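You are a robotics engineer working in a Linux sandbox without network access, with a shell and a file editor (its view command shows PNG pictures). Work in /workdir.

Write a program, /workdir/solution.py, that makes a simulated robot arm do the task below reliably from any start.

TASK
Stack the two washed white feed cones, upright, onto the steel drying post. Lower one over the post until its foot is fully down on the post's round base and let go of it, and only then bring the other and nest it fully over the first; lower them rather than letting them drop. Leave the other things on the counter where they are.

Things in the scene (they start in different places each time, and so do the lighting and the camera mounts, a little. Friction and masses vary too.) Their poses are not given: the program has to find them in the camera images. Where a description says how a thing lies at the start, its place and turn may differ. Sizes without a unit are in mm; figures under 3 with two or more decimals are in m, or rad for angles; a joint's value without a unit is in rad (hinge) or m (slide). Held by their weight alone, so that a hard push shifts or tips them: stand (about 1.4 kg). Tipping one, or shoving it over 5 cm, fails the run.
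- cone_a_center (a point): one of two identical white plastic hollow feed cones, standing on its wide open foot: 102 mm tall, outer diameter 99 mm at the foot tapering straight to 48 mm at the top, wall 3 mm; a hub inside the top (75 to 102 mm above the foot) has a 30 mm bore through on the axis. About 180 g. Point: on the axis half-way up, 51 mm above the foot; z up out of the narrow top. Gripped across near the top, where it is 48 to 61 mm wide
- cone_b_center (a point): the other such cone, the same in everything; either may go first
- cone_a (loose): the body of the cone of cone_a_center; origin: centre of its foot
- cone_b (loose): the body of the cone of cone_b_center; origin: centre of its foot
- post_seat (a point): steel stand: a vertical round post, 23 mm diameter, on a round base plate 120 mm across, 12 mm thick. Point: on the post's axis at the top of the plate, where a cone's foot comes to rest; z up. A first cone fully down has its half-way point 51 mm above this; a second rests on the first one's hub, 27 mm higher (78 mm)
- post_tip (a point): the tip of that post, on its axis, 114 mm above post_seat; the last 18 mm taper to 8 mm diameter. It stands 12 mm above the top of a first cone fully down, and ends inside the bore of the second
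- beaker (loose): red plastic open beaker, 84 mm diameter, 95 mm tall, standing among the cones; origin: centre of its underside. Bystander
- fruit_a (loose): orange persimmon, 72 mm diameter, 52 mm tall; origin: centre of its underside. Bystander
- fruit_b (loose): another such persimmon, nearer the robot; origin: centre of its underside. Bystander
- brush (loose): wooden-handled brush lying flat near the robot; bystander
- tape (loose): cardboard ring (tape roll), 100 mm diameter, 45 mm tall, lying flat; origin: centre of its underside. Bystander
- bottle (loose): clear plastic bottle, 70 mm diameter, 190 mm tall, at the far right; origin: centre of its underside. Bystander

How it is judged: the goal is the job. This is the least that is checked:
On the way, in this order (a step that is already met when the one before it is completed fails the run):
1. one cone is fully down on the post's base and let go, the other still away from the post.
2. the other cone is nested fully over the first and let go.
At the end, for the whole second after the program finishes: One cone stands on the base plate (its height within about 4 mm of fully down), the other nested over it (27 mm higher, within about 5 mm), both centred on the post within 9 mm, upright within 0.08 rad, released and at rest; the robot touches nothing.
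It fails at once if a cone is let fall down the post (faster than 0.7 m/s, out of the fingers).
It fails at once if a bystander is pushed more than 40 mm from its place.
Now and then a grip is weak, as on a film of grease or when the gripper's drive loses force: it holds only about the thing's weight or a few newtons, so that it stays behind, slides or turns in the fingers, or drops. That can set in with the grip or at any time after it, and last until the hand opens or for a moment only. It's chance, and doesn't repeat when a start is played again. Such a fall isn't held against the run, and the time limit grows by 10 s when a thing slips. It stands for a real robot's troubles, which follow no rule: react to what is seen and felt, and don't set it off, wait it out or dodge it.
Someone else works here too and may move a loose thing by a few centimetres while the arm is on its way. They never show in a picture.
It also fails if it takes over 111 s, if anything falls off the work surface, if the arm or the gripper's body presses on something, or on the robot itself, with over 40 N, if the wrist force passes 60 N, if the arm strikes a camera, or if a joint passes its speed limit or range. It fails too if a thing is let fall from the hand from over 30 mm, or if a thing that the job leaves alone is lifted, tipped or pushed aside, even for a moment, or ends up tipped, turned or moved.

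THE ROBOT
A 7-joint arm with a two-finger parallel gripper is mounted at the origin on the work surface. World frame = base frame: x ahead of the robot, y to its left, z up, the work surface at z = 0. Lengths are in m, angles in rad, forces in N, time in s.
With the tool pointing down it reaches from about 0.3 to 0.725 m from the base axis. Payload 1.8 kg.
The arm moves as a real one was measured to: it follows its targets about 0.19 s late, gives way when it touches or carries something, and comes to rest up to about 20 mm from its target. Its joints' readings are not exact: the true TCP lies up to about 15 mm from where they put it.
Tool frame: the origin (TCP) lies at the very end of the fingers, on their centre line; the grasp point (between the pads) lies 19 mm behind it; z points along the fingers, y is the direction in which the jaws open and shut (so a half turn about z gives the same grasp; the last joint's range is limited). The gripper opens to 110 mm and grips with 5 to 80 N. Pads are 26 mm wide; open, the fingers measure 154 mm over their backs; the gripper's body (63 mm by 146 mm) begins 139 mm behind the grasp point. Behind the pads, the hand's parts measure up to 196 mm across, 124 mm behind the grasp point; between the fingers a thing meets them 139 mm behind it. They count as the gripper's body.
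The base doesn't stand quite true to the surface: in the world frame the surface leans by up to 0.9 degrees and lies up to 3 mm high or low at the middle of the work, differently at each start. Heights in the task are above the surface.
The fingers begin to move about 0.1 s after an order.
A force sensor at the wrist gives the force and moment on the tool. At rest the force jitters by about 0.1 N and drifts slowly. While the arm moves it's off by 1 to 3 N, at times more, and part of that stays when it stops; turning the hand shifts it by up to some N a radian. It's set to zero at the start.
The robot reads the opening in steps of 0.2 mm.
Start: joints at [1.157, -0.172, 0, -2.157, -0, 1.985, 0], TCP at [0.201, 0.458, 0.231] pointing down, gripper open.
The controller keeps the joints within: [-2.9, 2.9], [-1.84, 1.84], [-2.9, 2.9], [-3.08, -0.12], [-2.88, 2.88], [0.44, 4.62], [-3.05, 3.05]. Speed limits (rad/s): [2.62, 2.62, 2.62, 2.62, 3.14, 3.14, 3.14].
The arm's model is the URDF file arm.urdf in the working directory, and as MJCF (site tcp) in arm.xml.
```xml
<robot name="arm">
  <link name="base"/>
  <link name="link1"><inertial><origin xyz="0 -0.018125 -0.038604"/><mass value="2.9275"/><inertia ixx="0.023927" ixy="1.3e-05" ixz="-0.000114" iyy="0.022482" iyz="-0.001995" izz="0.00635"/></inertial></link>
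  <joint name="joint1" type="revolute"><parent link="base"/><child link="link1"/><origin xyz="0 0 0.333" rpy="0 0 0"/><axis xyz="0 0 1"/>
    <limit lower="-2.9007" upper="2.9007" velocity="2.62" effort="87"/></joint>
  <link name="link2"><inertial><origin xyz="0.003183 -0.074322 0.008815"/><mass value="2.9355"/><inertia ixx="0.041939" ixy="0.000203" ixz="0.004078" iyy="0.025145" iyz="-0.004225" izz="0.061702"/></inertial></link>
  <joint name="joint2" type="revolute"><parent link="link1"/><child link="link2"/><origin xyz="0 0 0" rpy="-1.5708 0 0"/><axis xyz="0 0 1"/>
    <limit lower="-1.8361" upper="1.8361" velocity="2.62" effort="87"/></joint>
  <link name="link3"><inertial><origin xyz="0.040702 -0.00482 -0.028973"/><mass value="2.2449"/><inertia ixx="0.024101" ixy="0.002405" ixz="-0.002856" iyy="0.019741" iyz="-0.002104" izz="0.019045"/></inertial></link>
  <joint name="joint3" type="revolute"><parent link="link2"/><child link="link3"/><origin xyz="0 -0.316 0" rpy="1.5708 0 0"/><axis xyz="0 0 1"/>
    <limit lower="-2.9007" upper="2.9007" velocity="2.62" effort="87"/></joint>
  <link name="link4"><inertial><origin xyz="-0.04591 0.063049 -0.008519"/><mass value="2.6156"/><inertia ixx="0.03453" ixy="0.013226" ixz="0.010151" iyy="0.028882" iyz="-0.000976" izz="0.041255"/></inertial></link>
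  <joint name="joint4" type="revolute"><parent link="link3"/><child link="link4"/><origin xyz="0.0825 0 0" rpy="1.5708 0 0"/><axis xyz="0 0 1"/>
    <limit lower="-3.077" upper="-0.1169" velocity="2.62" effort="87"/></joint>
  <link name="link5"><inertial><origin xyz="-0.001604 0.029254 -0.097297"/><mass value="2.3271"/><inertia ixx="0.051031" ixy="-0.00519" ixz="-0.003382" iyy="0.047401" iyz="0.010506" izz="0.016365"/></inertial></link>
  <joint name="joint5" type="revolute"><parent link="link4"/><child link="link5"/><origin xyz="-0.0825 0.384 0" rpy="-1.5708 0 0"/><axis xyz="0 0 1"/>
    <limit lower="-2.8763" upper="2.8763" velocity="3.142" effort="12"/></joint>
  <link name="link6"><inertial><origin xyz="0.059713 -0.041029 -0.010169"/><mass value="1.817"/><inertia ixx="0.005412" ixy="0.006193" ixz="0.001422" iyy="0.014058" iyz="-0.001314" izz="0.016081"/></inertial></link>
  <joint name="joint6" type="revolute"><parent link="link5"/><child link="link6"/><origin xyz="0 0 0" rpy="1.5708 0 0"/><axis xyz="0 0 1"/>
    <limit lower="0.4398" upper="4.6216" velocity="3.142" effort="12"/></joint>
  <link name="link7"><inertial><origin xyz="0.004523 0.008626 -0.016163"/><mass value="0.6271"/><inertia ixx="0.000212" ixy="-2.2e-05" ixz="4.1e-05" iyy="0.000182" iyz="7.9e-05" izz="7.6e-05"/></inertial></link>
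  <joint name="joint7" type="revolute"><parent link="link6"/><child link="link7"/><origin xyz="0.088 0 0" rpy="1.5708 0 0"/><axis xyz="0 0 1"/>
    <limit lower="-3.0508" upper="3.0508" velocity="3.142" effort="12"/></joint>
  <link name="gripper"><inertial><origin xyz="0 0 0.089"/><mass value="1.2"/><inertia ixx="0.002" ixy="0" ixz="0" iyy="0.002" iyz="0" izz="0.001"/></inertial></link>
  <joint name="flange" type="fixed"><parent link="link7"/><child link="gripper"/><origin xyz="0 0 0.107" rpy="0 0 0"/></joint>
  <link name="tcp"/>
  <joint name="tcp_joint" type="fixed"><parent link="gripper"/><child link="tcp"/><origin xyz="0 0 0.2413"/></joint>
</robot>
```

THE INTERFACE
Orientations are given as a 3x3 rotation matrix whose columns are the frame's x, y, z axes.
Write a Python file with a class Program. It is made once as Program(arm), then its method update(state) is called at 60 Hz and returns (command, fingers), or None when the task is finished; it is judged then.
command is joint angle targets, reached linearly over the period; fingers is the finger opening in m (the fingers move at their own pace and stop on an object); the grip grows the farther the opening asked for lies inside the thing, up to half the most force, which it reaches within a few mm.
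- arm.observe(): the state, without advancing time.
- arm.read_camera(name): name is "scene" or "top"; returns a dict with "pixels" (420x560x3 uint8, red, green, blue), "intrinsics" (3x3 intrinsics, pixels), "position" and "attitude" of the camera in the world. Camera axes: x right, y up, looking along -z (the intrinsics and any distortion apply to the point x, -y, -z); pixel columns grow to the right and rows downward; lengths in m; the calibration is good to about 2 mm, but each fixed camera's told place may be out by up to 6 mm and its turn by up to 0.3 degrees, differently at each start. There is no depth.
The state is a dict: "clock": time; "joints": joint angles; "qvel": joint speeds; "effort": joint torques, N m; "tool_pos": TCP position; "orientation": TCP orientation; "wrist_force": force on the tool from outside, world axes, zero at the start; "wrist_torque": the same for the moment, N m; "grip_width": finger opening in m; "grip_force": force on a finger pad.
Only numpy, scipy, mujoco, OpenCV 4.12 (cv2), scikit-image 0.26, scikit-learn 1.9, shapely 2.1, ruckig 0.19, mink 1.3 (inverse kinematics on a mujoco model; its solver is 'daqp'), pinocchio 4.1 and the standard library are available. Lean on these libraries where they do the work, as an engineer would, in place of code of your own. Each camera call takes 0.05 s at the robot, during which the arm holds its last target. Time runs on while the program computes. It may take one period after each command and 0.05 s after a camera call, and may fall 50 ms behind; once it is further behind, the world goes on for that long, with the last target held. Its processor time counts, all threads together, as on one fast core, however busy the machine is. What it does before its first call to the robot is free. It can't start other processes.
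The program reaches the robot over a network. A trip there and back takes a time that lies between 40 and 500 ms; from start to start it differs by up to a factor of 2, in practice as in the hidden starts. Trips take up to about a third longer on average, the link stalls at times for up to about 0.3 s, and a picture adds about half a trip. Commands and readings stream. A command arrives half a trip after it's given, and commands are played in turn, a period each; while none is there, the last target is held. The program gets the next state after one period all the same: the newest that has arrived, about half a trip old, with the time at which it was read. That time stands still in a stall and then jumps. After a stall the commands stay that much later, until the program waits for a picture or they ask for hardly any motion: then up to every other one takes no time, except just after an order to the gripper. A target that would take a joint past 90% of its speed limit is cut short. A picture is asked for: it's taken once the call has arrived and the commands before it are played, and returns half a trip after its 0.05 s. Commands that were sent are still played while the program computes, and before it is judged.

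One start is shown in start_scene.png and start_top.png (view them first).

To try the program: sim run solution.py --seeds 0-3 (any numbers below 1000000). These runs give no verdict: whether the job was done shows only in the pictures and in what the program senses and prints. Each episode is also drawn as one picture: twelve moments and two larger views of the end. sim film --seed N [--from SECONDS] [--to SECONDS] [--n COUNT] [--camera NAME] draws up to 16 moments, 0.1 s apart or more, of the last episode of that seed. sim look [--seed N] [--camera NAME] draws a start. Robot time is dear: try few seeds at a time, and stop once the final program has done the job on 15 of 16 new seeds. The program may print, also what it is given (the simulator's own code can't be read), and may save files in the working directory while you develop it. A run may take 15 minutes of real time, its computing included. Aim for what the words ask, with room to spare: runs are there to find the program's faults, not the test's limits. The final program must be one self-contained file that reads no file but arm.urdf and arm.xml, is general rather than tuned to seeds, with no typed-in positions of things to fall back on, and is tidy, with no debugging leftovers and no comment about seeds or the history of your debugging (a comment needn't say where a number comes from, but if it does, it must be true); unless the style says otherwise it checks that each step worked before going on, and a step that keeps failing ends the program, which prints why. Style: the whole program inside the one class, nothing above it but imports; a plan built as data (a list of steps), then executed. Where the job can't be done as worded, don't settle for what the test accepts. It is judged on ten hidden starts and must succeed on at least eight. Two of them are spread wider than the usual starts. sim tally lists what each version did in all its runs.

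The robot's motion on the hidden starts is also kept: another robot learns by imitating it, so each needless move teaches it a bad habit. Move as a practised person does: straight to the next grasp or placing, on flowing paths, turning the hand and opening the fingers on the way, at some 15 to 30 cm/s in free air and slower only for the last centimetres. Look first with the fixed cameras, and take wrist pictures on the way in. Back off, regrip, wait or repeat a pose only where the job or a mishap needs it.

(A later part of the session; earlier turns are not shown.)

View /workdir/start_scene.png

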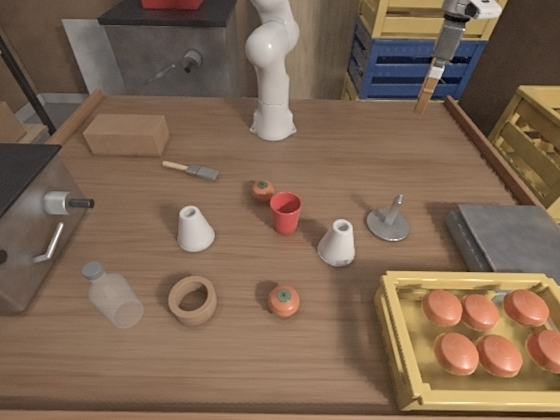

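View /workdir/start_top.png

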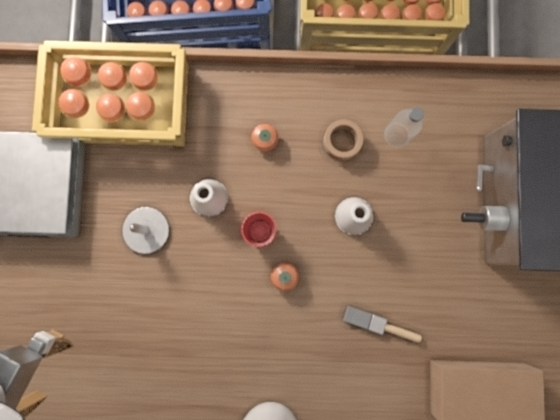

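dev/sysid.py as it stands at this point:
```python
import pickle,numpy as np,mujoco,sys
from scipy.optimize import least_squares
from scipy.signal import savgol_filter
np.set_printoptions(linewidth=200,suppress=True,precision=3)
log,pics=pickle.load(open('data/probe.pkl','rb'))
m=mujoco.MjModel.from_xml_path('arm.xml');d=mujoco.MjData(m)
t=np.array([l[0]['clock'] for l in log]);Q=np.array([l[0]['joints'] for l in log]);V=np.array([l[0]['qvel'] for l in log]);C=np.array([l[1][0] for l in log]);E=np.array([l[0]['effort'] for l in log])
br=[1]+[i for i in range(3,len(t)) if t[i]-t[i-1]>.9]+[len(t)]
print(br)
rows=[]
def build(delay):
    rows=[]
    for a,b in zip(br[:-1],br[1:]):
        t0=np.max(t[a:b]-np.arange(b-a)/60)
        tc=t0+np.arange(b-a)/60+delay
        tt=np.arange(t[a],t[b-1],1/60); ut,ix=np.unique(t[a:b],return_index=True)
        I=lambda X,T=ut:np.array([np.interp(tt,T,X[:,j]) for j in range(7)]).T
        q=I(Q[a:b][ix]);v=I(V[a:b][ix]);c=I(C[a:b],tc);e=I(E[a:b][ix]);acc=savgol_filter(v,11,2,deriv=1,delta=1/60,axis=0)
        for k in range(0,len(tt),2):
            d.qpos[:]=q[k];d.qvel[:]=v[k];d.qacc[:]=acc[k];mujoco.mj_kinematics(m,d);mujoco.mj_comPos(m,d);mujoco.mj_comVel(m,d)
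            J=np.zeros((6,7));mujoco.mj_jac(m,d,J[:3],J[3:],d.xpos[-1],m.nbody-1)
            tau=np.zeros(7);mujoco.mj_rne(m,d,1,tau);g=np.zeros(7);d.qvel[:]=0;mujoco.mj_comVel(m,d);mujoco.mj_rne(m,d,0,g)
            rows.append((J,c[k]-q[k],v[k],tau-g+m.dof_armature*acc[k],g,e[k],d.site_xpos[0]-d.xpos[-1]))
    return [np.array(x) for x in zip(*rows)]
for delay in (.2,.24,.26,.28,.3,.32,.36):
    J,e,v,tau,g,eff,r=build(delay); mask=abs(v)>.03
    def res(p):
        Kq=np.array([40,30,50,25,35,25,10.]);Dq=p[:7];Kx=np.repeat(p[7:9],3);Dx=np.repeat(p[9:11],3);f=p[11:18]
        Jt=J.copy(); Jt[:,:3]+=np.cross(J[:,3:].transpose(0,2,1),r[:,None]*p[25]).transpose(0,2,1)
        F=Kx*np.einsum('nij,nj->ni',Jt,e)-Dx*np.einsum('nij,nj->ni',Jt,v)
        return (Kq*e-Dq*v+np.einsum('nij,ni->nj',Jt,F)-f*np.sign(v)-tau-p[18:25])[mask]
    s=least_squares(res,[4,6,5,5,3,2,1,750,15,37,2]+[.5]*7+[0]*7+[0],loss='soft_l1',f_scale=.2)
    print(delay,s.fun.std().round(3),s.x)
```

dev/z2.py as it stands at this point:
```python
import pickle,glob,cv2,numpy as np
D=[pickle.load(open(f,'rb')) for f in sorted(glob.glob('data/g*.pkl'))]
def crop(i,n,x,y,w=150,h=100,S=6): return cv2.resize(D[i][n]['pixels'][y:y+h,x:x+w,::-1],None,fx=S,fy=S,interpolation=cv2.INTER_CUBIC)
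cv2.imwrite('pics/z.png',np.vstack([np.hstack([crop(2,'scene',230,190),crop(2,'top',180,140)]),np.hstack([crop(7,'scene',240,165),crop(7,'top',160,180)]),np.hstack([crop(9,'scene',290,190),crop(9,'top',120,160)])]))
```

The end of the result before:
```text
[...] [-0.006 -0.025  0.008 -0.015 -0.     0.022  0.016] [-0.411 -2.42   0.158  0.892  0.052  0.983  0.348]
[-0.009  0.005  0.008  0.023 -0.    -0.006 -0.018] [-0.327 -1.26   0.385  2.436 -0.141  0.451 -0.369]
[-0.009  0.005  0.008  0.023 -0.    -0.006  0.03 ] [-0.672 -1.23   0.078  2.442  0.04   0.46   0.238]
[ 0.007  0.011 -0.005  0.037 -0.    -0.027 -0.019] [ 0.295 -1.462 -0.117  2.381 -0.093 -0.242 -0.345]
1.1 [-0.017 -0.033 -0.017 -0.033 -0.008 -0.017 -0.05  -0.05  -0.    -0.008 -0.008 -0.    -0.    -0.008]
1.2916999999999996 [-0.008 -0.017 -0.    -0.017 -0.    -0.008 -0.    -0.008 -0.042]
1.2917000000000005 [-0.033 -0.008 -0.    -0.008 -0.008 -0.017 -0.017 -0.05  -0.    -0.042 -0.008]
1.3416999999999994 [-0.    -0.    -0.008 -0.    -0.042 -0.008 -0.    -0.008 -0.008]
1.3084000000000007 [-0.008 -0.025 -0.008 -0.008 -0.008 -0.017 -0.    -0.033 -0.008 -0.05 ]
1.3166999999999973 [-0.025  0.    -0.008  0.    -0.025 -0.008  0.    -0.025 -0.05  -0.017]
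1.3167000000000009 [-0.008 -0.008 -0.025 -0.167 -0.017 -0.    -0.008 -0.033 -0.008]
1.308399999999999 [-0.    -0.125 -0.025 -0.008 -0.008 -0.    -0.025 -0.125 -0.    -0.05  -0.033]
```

```bash
cd /workdir; python - <<'E'
src=open('dev/sysid.py').read().split('for delay in')[0]
exec(src)
S=[]
for i in [4]+br[1:]:
    i-=1
    d.qpos[:]=Q[i];d.qvel[:]=0;mujoco.mj_forward(m,d)
    J=np.zeros((6,7));mujoco.mj_jac(m,d,J[:3],J[3:],d.site_xpos[0],m.nbody-1)
    Jf=np.zeros((6,7));mujoco.mj_jac(m,d,Jf[:3],Jf[3:],d.xpos[-1],m.nbody-1)
    S.append((C[i]-Q[i],E[max(0,i-6):i+1].mean(0)-d.qfrc_bias,J,Jf))
for name in (2,3):
  for free in (0,1):
    def res(p):
        r=[]
        for s in S:
            e,y,J=s[0],s[1],s[name]
            Kq=p[3:10] if free else np.array([40,30,50,25,35,25,10.])*p[3]
            r.append((Kq*e+J.T@(np.repeat(p[:2],3)*(J@e))+J[2]*p[2]-y)*[1,1,1,1,3,3,3])
        return np.ravel(r)
    s=least_squares(res,[500,15,0]+([40,30,50,25,35,25,10.] if free else [1]));print(name,s.fun.std(),s.x)
print(s.fun.reshape(-1,7))
E
```

```text
[1, 203, 325, 480, 602, 738, 881, 1003, 1161]
2 0.18169151631156277 [102.515   6.548   2.01    1.019]
2 0.16257637954233878 [  97.645    5.317    2.01    50.515   35.52    44.435   29.581 1381.374   23.909   13.205]
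3 0.16678091707023365 [250.317   9.151   1.178   0.971]
3 0.15865898266951406 [314.023   8.518   0.812  58.672  35.077  36.5    20.414 225.597  26.075  10.043]
[[ 0.115  0.179  0.15   0.247 -0.041  0.189 -0.177]
 [ 0.147  0.042  0.081  0.013 -0.136  0.047 -0.341]
 [ 0.025  0.067 -0.04  -0.028  0.026  0.049 -0.156]
 [ 0.189 -0.002 -0.036  0.004 -0.253 -0.036 -0.314]
 [ 0.158  0.012 -0.045 -0.103 -0.065  0.031 -0.048]
 [ 0.108  0.013  0.173  0.107  0.012 -0.041 -0.265]
 [-0.07  -0.134  0.035 -0.039  0.169 -0.147  0.159]
 [-0.027 -0.117  0.036 -0.086  0.13  -0.235  0.491]
 [ 0.491  0.112  0.312  0.204  0.133 -0.028 -0.007]]
```

```bash
cd /workdir; cat > dev/tri.py <<'E'
import pickle,cv2,numpy as np
np.set_printoptions(linewidth=200,suppress=True,precision=4)
log,pics=pickle.load(open('data/probe.pkl','rb'))
st,top,sc=pics[0]
def ray(c,u): d=np.linalg.solve(c['intrinsics'],[*u,1])*[1,-1,-1]; d=c['attitude']@d; return d/np.linalg.norm(d)
def tri(a,b):
    A=0;y=0
    for c,u in((top,a),(sc,b)):
        d=ray(c,u);M=np.eye(3)-np.outer(d,d);A=A+M;y=y+M@c['position']
    return np.linalg.solve(A,y)
print('knob tip',tri((463,208),(96,194)),'knob base',tri((500,208),(55,193)),'oven top corner',tri((515,257),(62,134)),'bottle',tri((424,101),(75,269)),'tip',tri((238,147),(313,256)),'crate',tri((180,143),(388,275)))
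# hand-frame rectified views of the front face
def proj(c,P):
    p=(P-c['position'])@c['attitude']*[1,-1,-1]; u=p@c['intrinsics'].T; return u[...,:2]/u[...,2:]
T=[]
for k,x in((3,.013),(3,.025),(5,.013)):
    st,_,c=pics[k];p,R=st['tool_pos']+[-.002,.005,.004],st['orientation']
    y,z=np.meshgrid(np.arange(-440,440)/4000,np.arange(-1040,80)/4000)
    u=proj(c,p+np.stack([x+0*y,-y,z],-1)@R.T).astype('f4');im=cv2.remap(c['pixels'][...,::-1],u[...,0],u[...,1],cv2.INTER_CUBIC)
    im[::40,::8]=255;im[::8,::40]=255;im[1040]=255;im[:,440]=255;T.append(im[:,120:] )
cv2.imwrite('pics/z.png',np.hstack(T))
E
python dev/tri.py
```

View /workdir/pics/z.png

```text
knob tip [ 0.5402 -0.4361  0.1313] knob base [ 0.5427 -0.528   0.1316] oven top corner [ 0.4305 -0.5158  0.223 ] bottle [ 0.7765 -0.3374  0.1941] tip [0.689  0.0871 0.1348] crate [0.7089 0.2372 0.1081]
```

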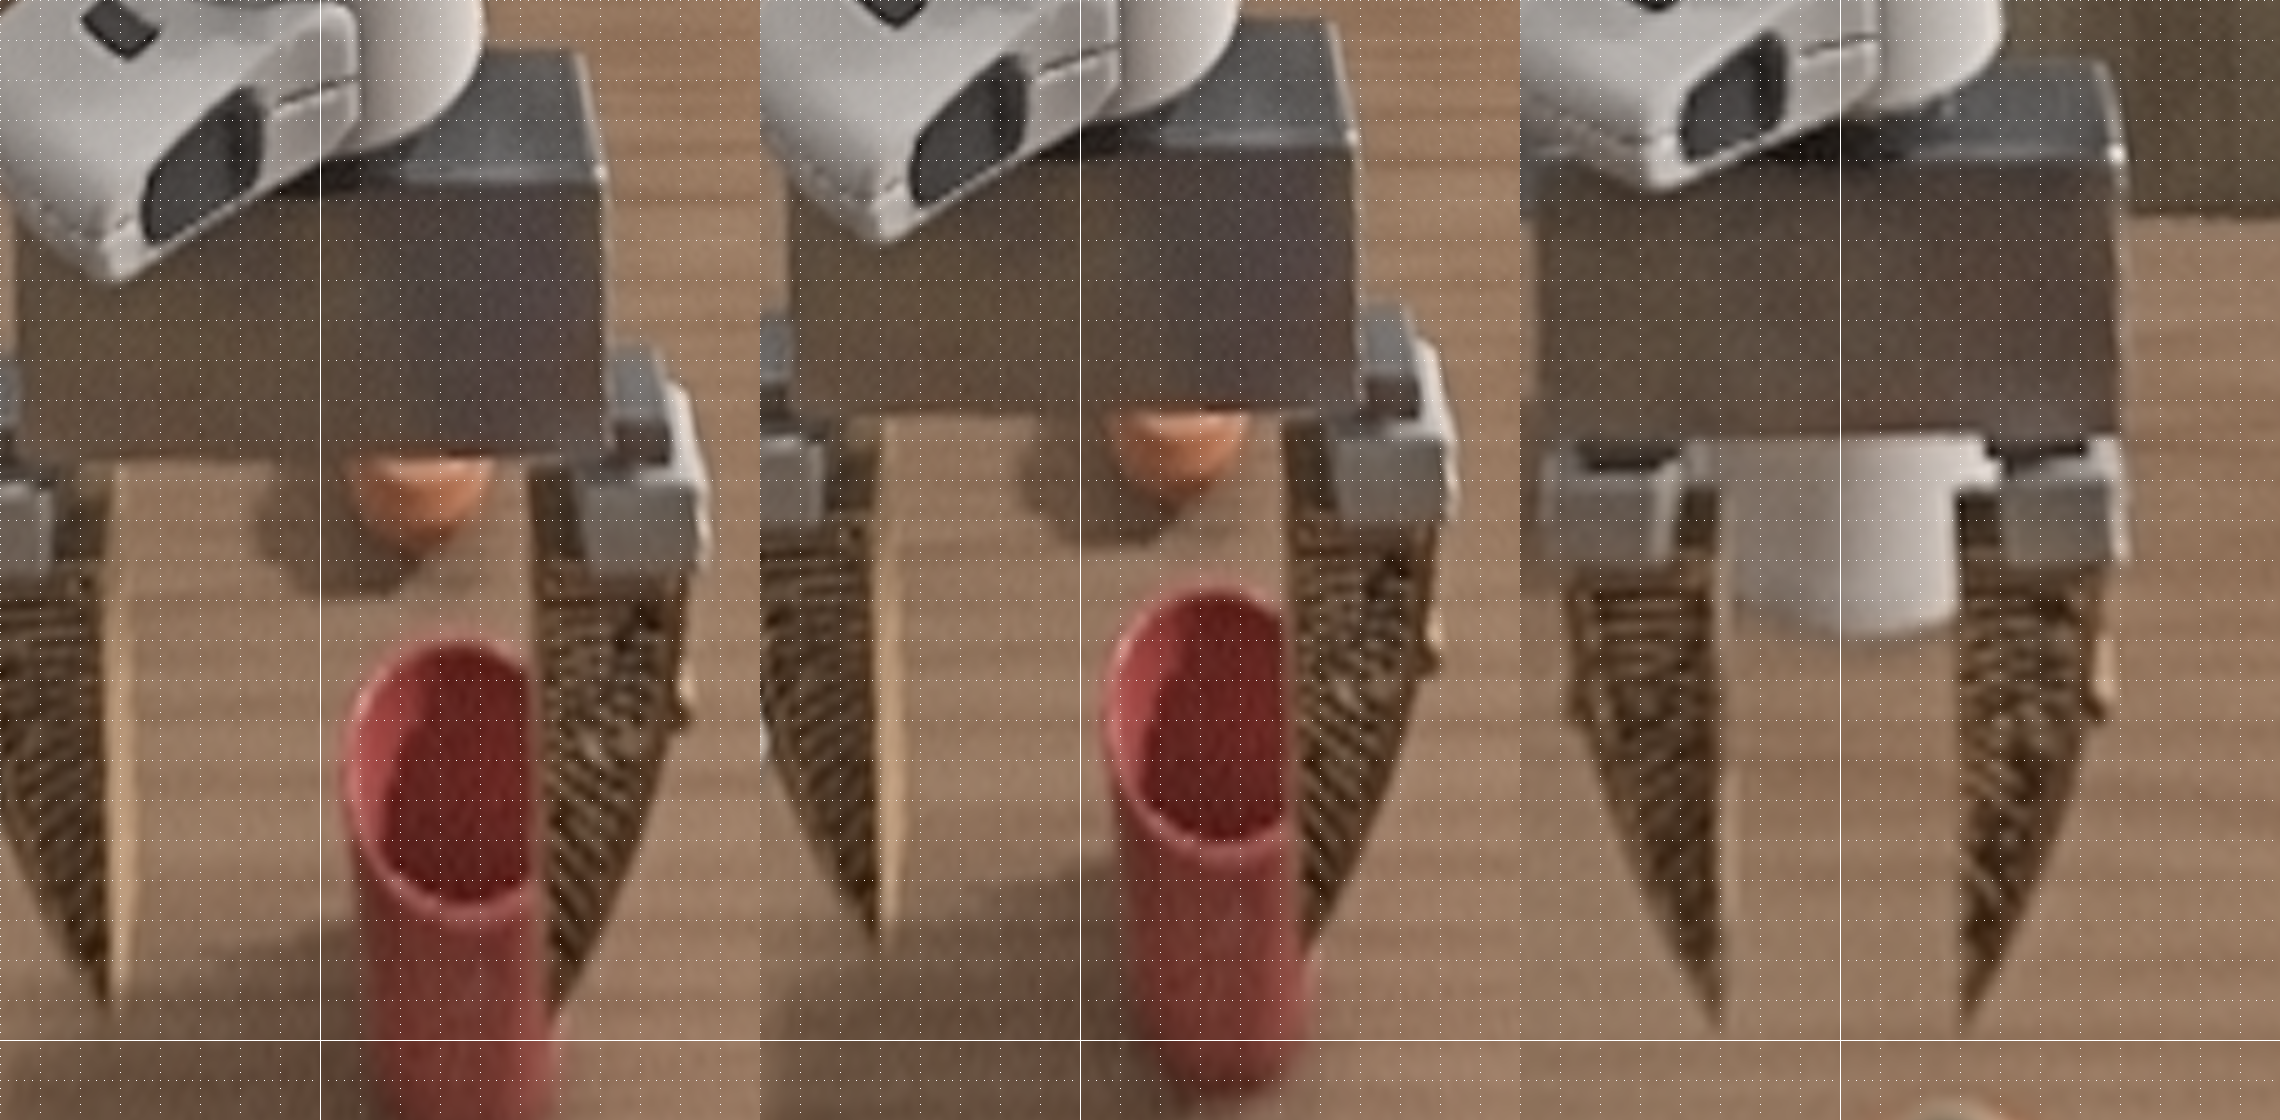

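```bash
cd /workdir; cat > dev/vis.py <<'E'
from types import SimpleNamespace

import cv2
import mink
import mujoco
import numpy as np
from scipy.spatial.transform import Rotation
from skimage.feature import peak_local_max


class Program:
    CONE_HEIGHT, FOOT_RADIUS, TOP_RADIUS, BORE_RADIUS, HUB_HEIGHT = 0.102, 0.0495, 0.024, 0.015, 0.075
    PLATE_RADIUS, PLATE_HEIGHT, POST_RADIUS, POST_HEIGHT = 0.060, 0.012, 0.0115, 0.114
    PRIORS = {
        "joints": [0.005] * 7,
        "tool": [0.002] * 3,
        "scene": [0.003] * 3 + [0.0025] * 3,
        "top": [0.003] * 3 + [0.0025] * 3,
        "table": [0.002, 0.008, 0.008],
        "stand": [0.0] * 5,
        "first": [0.0] * 5,
        "second": [0.0] * 5,
        "held": [0.0] * 5,
    }
    ON_TABLE = [0.02, 0.02, 0, 0, 0]

    def __init__(self, arm):
        cv2.setNumThreads(1)
        self.arm = arm
        self.model = mujoco.MjModel.from_xml_path("arm.xml")
        self.data = mujoco.MjData(self.model)
        ends = np.cumsum([len(s) for s in self.PRIORS.values()])
        self.at = {k: slice(e - len(s), e) for (k, s), e in zip(self.PRIORS.items(), ends)}
        self.x = np.zeros(ends[-1])
        self.cov = np.diag(np.concatenate(list(self.PRIORS.values())) ** 2)

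    # ------------------------------------------------------------------ shapes
    @staticmethod
    def circle(radius, z, count=32):
        a = np.linspace(0, 2 * np.pi, count, endpoint=False)
        return np.c_[radius * np.cos(a), radius * np.sin(a), np.full(count, z)]

    @staticmethod
    def box(xs, ys, zs):
        return np.array([(x, y, z) for x in xs for y in ys for z in zs])

    def shape(self, name, width=0.0):
        """A thing in its own frame: convex solids, and rings that show within its outline."""
        if name == "hand":
            return self.hand_solids(width), []
        if name == "stand":
            tip = self.PLATE_HEIGHT + self.POST_HEIGHT
            plate = [(self.PLATE_RADIUS, self.PLATE_HEIGHT), (self.PLATE_RADIUS, self.PLATE_LOW)]
            post = [(self.POST_RADIUS, self.PLATE_HEIGHT), (self.POST_RADIUS, tip - 0.018), (0.004, tip)]
            return [np.vstack([self.circle(*c) for c in part]) for part in (plate, post)], []
        cone = np.vstack([self.circle(self.FOOT_RADIUS, 0), self.circle(self.TOP_RADIUS, self.CONE_HEIGHT)])
        return [cone], [self.circle(self.BORE_RADIUS, self.CONE_HEIGHT)]

    PLATE_LOW = 0.008
    HAND = np.array([.025, .073, -.158, -.227, .009, .001, .011, .019, .013, .032, .013, .038, .017, .011, .041, -.118, -.14, 0.0])
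    def hand_solids(self, width):
        h = self.HAND
        solids = [self.box((-h[0], h[0]), (-h[1], h[1]), (h[2], h[3]))]
        finger = np.vstack([self.box((-x, x), (h[17], y), (z,)) for x, y, z in ((h[4], h[5], 0), (h[6], h[7], -.04), (h[8], h[9], -.08), (h[10], h[11], -.13))])
        holder = self.box((-h[12], h[12]), (h[13], h[14]), (h[15], h[16]))
        jaw = self.box((-.015, .015), (.012, .036), (-.14, -.16))
        for side in (1, -1):
            solids += [(part + [0, width / 2, 0]) * [1, side, 1] for part in (finger, holder, jaw)]
        return solids

    # ------------------------------------------------------------------ estimator
    @staticmethod
    def turn(vector):
        return cv2.Rodrigues(np.array(vector, float))[0]

    def pose(self, name, x, joints=None):
        """Rotation and origin in the world of a thing, for the estimate x."""
        if name in ("hand", "held"):
            self.data.qpos[:] = joints + x[self.at["joints"]]
            mujoco.mj_kinematics(self.model, self.data)
            rot, tcp = self.data.site_xmat[0].reshape(3, 3).copy(), self.data.site_xpos[0] + x[self.at["tool"]]
            if name == "hand":
                return rot, tcp
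            dx, dy, depth, roll, swing = x[self.at["held"]]
            cone = rot @ self.turn([roll, swing, 0]) * [1, -1, -1]
            return cone, tcp + rot @ [dx, dy, 0] - cone[:, 2] * (self.CONE_HEIGHT - depth)
        px, py, height, tilt_x, tilt_y = x[self.at[name]]
        level, slope_x, slope_y = x[self.at["table"]]
        rot = self.turn([slope_y, -slope_x, 0]) @ self.turn([tilt_x, tilt_y, 0])
        return rot, np.array([px, py, height + level + slope_x * (px - 0.5) + slope_y * py])

    def jacobian(self, function):
        value = function(self.x)
        slope = np.zeros(value.shape + self.x.shape)
        for i in np.flatnonzero(np.diag(self.cov)):
            x = self.x.copy()
            x[i] += 1e-5
            slope[..., i] = (function(x) - value) / 1e-5
        return value, slope

    def reset(self, name, value, sigma):
        at = self.at[name]
        self.x[at] = value
        self.cov[at] = self.cov[:, at] = 0
        self.cov[at, at] = np.diag(np.square(sigma))

    # ------------------------------------------------------------------ pictures
    def make_view(self, name, picture, state):
        rgb = cv2.GaussianBlur(picture["pixels"].astype(np.float32), (0, 0), 0.5)
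        red, green, blue = cv2.split(rgb)
        colour = cv2.merge([(red + green + blue) / 3, red - blue, red - green])
        warmth = np.log((red + 10) / (blue + 10))
        wood = np.median(warmth[140:320:4, 140:420:4])
        grey = np.clip((0.85 - warmth / wood) / 0.3, 0, 1)
        gx, gy = (cv2.Sobel(colour, -1, *d, scale=0.125) for d in ((1, 0), (0, 1)))
        tensor = [cv2.transform(t, np.ones((1, 3))) for t in (gx * gx, gx * gy, gy * gy)]
        return SimpleNamespace(name=name, picture=picture, rgb=rgb, colour=colour, grey=grey, tensor=tensor,
                               joints=state["joints"], width=state["grip_width"])

    def camera(self, view, x):
        """The 3x4 projection of a view."""
        error = x[self.at[view.name]]
        attitude = self.turn(error[3:]) @ view.picture["attitude"] * [1, -1, -1]
        return view.picture["intrinsics"] @ attitude.T @ np.c_[np.eye(3), -view.picture["position"] - error[:3]]

    def projection(self, view, name, x):
        rot, origin = self.pose(name, x, view.joints)
        return self.camera(view, x) @ np.r_[np.c_[rot, origin], [[0, 0, 0, 1]]]

    @staticmethod
    def project(matrix, points):
        image = points @ matrix[:, :3].T + matrix[:, 3]
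        return image[..., :2] / image[..., 2:]

    @staticmethod
    def sample(image, pixels):
        pixels = np.float32(pixels).reshape(len(pixels), -1, 2)
        return cv2.remap(image, pixels, None, cv2.INTER_LINEAR, borderMode=cv2.BORDER_REPLICATE)

    def silhouette(self, view, name, margin=2):
        mask = np.zeros(view.grey.shape, np.uint8)
        matrix = self.projection(view, name, self.x)
        for solid in self.shape(name, view.width)[0]:
            hull = cv2.convexHull(np.int32(self.project(matrix, solid) * 16))
            cv2.fillConvexPoly(mask, hull, 1, shift=4)
        return cv2.dilate(mask, np.ones((2 * margin + 1,) * 2, np.uint8))

    def outline(self, view, name, matrix, hidden=None):
        """Points of a thing's visible contours, their outward normals in the picture, and which are on rings."""
        solids, rings = self.shape(name, view.width)
        loops = []
        for part in solids + rings:
            pixels = np.float32(self.project(matrix, part))
            order = cv2.convexHull(pixels, returnPoints=False)[:, 0]
            loops.append((part[order], pixels[order]))
        contours = []
        for index, (corners, pixels) in enumerate(loops):
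            sides = np.roll(pixels, -1, 0) - pixels
            lengths = np.linalg.norm(sides, axis=1) + 1e-9
            ends = np.cumsum(lengths)
            along = np.arange(1.0, ends[-1], 2.0)
            side = np.searchsorted(ends, along)
            back = ((ends[side] - along) / lengths[side])[:, None]
            points = back * corners[side] + (1 - back) * np.roll(corners, -1, 0)[side]
            normals = sides[side, ::-1] * [1, -1] / lengths[side, None]
            is_ring = index >= len(solids)
            keep = np.ones(len(points), bool)
            outside = self.project(matrix, points) + normals
            for other, (_, hull) in enumerate(loops[:len(solids)]):
                if other != index and not is_ring:
                    keep &= [cv2.pointPolygonTest(hull, p, False) < 0 for p in outside]
            if is_ring:
                normals = -normals
            contours.append(np.c_[points, normals, np.full(len(points), is_ring)][keep])
        contours = np.vstack(contours)
        pixels = self.project(matrix, contours[:, :3])
        keep = np.all((pixels > 2) & (pixels < np.array(view.grey.shape[::-1]) - 3), axis=1)
        if name == "hand":
            keep &= contours[:, 2] > -0.205
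        if hidden is not None:
            keep &= self.sample(hidden, pixels)[:, 0] == 0
        return contours[keep, :3], contours[keep, 3:5], contours[keep, 5] > 0

    def match(self, view, name, pixels, normals, shifts):
        """How well an outline lies on the picture's edges at each of some shifts."""
        at = pixels[:, None] + shifts
        xx, xy, yy = (self.sample(t, at) for t in view.tensor)
        nx, ny = np.float32(normals.T[:, :, None])
        across = nx * nx * xx + 2 * nx * ny * xy + ny * ny * yy
        edge = np.sqrt(np.abs(across)) - np.sqrt(np.abs(xx + yy - across))
        score = np.clip(edge / 10, 0, 1)
        if name != "hand":
            score *= self.sample(view.grey, at - 2 * normals[:, None])
        return score.mean(0)

    def find_edges(self, view, name, pixels, normals, reach):
        """Distance along each normal to the best edge nearby, and the trust in that edge."""
        steps = np.arange(-reach - 1, reach + 1.1, 0.5)
        profile = self.sample(view.colour, pixels[:, None] + steps[:, None] * normals[:, None])
        strength = np.linalg.norm(profile[:, 2:] - profile[:, :-2], axis=2)
        left, middle, right = strength[:, :-2], strength[:, 1:-1], strength[:, 2:]
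        peaks = middle * ((middle >= left) & (middle > right))
        best = np.arange(len(pixels)), np.argmax(peaks * np.exp(-0.5 * (steps[2:-2] / reach) ** 2), axis=1)
        bend = np.minimum(left[best] - 2 * middle[best] + right[best], -1e-3)
        offset = steps[2:-2][best[1]] + np.clip(0.25 * (left[best] - right[best]) / bend, -0.5, 0.5)
        trust = np.clip((peaks[best] - 3) / 7, 0, 1)
        if name != "hand":
            trust *= self.sample(view.grey, pixels + (offset - 2)[:, None] * normals)[:, 0]
        return offset, trust

    def measure(self, view, name, search=0, hidden=None, needed=0.4):
        """Fit a thing's outline to a view. Returns the share of the outline that
        was seen; the fit enters the estimate only if that is at least `needed`."""
        start, slope = self.jacobian(lambda x: self.projection(view, name, x))
        points, normals, _ = self.outline(view, name, start, hidden)
        if len(points) < 20:
            return 0.0
        span = np.arange(-search, search + 1)
        shifts = np.stack(np.meshgrid(span, span), -1).reshape(-1, 2)
        shift = shifts[np.argmax(self.match(view, name, self.project(start, points), normals, shifts))]
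        change, matrix = np.zeros_like(self.x), start
        for reach in (3.0, 2.0, 1.5):
            points, normals, on_ring = self.outline(view, name, matrix, hidden)
            if len(points) < 20:
                return 0.0
            pixels = self.project(matrix, points)
            offset, trust = self.find_edges(view, name, pixels + shift, normals, reach)
            full = np.c_[points, np.ones(len(points))]
            motion = np.einsum("ijs,nj->nis", slope, full)
            motion = (motion[:, :2] - pixels[:, :, None] * motion[:, 2:]) / (full @ matrix[2])[:, None, None]
            rows = np.einsum("ni,nis->ns", normals, motion)
            wanted = offset + normals @ shift + rows @ change
            # Errors shared by the whole outline: a slight shift and a slight swelling.
            shared = np.c_[normals * 0.25, np.full(len(points), 0.2)]
            spread = rows @ self.cov @ rows.T + shared @ shared.T
            misfit = offset / reach
            for _ in range(3):
                noise = 0.5 ** 2 * (1 + (misfit / 0.6) ** 2) ** 2 / (trust + 1e-4)
                inverse = np.linalg.inv(spread + np.diag(noise))
                misfit = noise * (inverse @ wanted)
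            gain = self.cov @ rows.T @ inverse
            change = gain @ wanted
            matrix, shift = self.projection(view, name, self.x + change), np.zeros(2)
        support = float(np.mean(trust * (np.abs(misfit) < 0.8)))
        self.last = (pixels, normals, offset, trust, misfit, on_ring, points)
        if support >= needed:
            self.x = self.x + change
            self.cov = self.cov - gain @ rows @ self.cov
            self.cov = (self.cov + self.cov.T) / 2
        return support

    def candidates(self, view, name, count=4):
        """Places within reach where the top view shows a grey disc of the thing's size."""
        radius, height = (self.PLATE_RADIUS, self.PLATE_HEIGHT) if name == "stand" else (self.FOOT_RADIUS, 0.0)
        step = 0.003
        xs, ys = np.arange(0.1, 0.9, step), np.arange(-0.6, 0.6, step)
        grid = np.stack(np.meshgrid(xs, ys, [height], indexing="ij"), -1)[:, :, 0]
        grey = self.sample(view.grey, self.project(self.camera(view, self.x), grid))
        distance = np.hypot(*np.mgrid[-25:26, -25:26]) * step - radius
        inner, outer = (distance > -0.014) & (distance < -0.002), (distance > 0.002) & (distance < 0.012)
        contrast = cv2.filter2D(grey, -1, inner / inner.sum() - outer / outer.sum())
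        reach = np.hypot(grid[..., 0], grid[..., 1])
        contrast[(reach < 0.25) | (reach > 0.8)] = 0
        return [grid[i, j, :2] for i, j in peak_local_max(contrast, 12, threshold_abs=0.15, num_peaks=count)]

    def rank(self, views, name, places):
        """The places, as (support, place), best first, by how well the thing fits there."""
        kept = self.x.copy(), self.cov.copy()
        ranked = []
        for place in places:
            self.reset(name, [*place, 0, 0, 0], self.ON_TABLE)
            support = np.mean([self.measure(view, name, 4, needed=0.2) for view in views])
            ranked.append((support, self.x[self.at[name]][:2].copy()))
            self.x, self.cov = kept[0].copy(), kept[1].copy()
        return sorted(ranked, key=lambda r: -r[0])
E
cat > dev/t1.py <<'E'
import sys;sys.path.insert(0,'dev')
import pickle,glob,cv2,numpy as np,time
from vis import Program
np.set_printoptions(linewidth=200,suppress=True,precision=3)
def tile(P,v,S=5,W=64):
    px,n,o,t,m,r,_=P.last;c=px.mean(0).round()-W//2
    im=cv2.warpAffine(v.picture['pixels'][:,:,::-1],np.array([[S,0,-c[0]*S],[0,S,-c[1]*S]],float),(W*S,W*S),flags=cv2.INTER_CUBIC)
    for p,e,w in zip(px,px+n*o[:,None],t*(abs(m)<.8)):
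        cv2.circle(im,tuple(((p-c)*S).round().astype(int)),1,(0,255,0) if w>.5 else (0,0,255),-1)
    return im
if __name__=='__main__':
  T=[]
  for f in sorted(glob.glob('data/g*.pkl')):
    d=pickle.load(open(f,'rb'));P=Program(None);t0=time.process_time()
    V=[P.make_view(n,d[n],d['st']) for n in('top','scene')]
    s=P.rank(V,'stand',P.candidates(V[0],'stand'));c=P.rank(V,'first',P.candidates(V[0],'first'))
    print(f[5:8],[round(a,2).item() for a,b in s],[round(a,2).item() for a,b in c],s[0][1],c[0][1],c[1][1],round(time.process_time()-t0,2),end=' | ')
    for n,p in(('stand',s[0][1]),('first',c[0][1]),('second',c[1][1])):
        P.reset(n,[*p,0,0,0],P.ON_TABLE)
        for v in V:
            P.measure(v,n,3);T.append(tile(P,v));L=P.last;k=(L[3]>.5)&(abs(L[4])<.8)&~L[5];print('%.2f'%L[2][k].mean(),end=' ')
    print(P.x[P.at['table']])
  cv2.imwrite('pics/z.png',np.vstack([np.hstack(T[i:i+6]) for i in range(42,78,6)]))
E
OMP_NUM_THREADS=1 python dev/t1.py
```

View /workdir/pics/z.png

```text
g00 [0.94, 0.27, 0.25, 0.2] [0.9, 0.81, 0.27, 0.11] [0.684 0.092] [ 0.471 -0.189] [0.443 0.359] 0.48 | -0.06 -0.15 0.20 -0.01 0.20 -0.02 [-0.     0.     0.007]
g01 [0.94, 0.32, 0.28, 0.17] [0.88, 0.86, 0.33, 0.15] [ 0.515 -0.351] [0.542 0.344] [ 0.633 -0.051] 0.48 | -0.23 -0.36 0.07 -0.11 0.33 -0.08 [-0.004 -0.014  0.007]
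g02 [0.93, 0.26, 0.21, 0.15] [0.89, 0.86, 0.25, 0.14] [0.578 0.13 ] [ 0.618 -0.006] [ 0.54  -0.269] 0.44 | -0.05 -0.23 0.23 -0.15 0.20 -0.07 [-0.002 -0.003  0.011]
g03 [0.9, 0.29, 0.27, 0.15] [0.84, 0.84, 0.26, 0.13] [0.617 0.214] [ 0.521 -0.366] [ 0.611 -0.098] 0.41 | -0.19 -0.34 0.01 -0.11 0.19 -0.02 [-0.003  0.007  0.002]
g04 [0.95, 0.3, 0.26, 0.19] [0.88, 0.8, 0.26, 0.17] [0.695 0.12 ] [0.553 0.21 ] [ 0.535 -0.031] 0.42 | -0.23 -0.21 0.14 0.04 0.03 0.03 [-0.002 -0.004 -0.002]
g05 [0.87, 0.33, 0.28, 0.16] [0.91, 0.83, 0.31, 0.12] [0.365 0.411] [ 0.426 -0.274] [0.577 0.196] 0.42 | -0.15 -0.10 0.00 -0.12 0.20 -0.06 [-0.003 -0.001  0.008]
g06 [0.84, 0.29, 0.25, 0.12] [0.8, 0.79, 0.27, 0.11] [0.432 0.338] [ 0.461 -0.214] [0.596 0.055] 0.42 | -0.16 -0.12 0.13 -0.27 0.09 -0.13 [-0.002 -0.004  0.006]
g07 [0.94, 0.28, 0.24, 0.15] [0.86, 0.85, 0.22, 0.13] [0.544 0.18 ] [0.452 0.042] [ 0.437 -0.302] 0.43 | -0.10 -0.17 0.02 -0.05 -0.00 -0.10 [-0.002 -0.004 -0.   ]
g08 [0.95, 0.24, 0.22, 0.14] [0.86, 0.84, 0.26, 0.16] [0.535 0.251] [ 0.494 -0.276] [0.58  0.115] 0.42 | -0.02 -0.22 0.08 -0.08 0.12 -0.06 [-0.003 -0.004 -0.004]
g09 [0.97, 0.32, 0.29, 0.15] [0.85, 0.82, 0.28, 0.15] [0.577 0.309] [ 0.396 -0.28 ] [0.558 0.166] 0.43 | -0.27 -0.31 -0.00 -0.27 0.00 -0.15 [-0.002 -0.004 -0.005]
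g10 [0.84, 0.28, 0.23, 0.13] [0.88, 0.84, 0.3, 0.26] [0.514 0.23 ] [ 0.451 -0.007] [ 0.394 -0.314] 0.42 | -0.16 -0.23 0.17 0.00 0.00 -0.06 [-0.002 -0.004  0.004]
g11 [0.96, 0.28, 0.21, 0.19] [0.89, 0.77, 0.31, 0.2] [ 0.478 -0.319] [0.533 0.005] [0.471 0.24 ] 0.41 | -0.17 -0.36 0.06 -0.09 0.27 -0.14 [-0.003 -0.004 -0.001]
g12 [0.97, 0.29, 0.25, 0.14] [0.86, 0.82, 0.27, 0.17] [0.585 0.305] [0.495 0.113] [0.347 0.295] 0.43 | -0.16 -0.33 0.07 -0.19 0.00 -0.22 [-0.003  0.006 -0.007]
g13 [0.96, 0.27, 0.17, 0.16] [0.88, 0.76, 0.23, 0.14] [0.682 0.15 ] [ 0.487 -0.193] [0.479 0.368] 0.42 | -0.11 -0.37 0.14 -0.08 0.01 0.12 [-0.002 -0.002  0.002]
g14 [0.86, 0.3, 0.26, 0.19] [0.9, 0.87, 0.28, 0.18] [0.522 0.221] [0.588 0.059] [ 0.418 -0.331] 0.42 | -0.15 -0.50 0.28 -0.04 0.08 -0.13 [-0.003  0.004 -0.003]
g15 [0.94, 0.31, 0.25, 0.2] [0.82, 0.75, 0.32, 0.14] [0.611 0.04 ] [ 0.467 -0.205] [0.503 0.271] 0.44 | -0.21 -0.56 0.14 -0.15 -0.01 -0.10 [-0.004 -0.     0.01 ]
```

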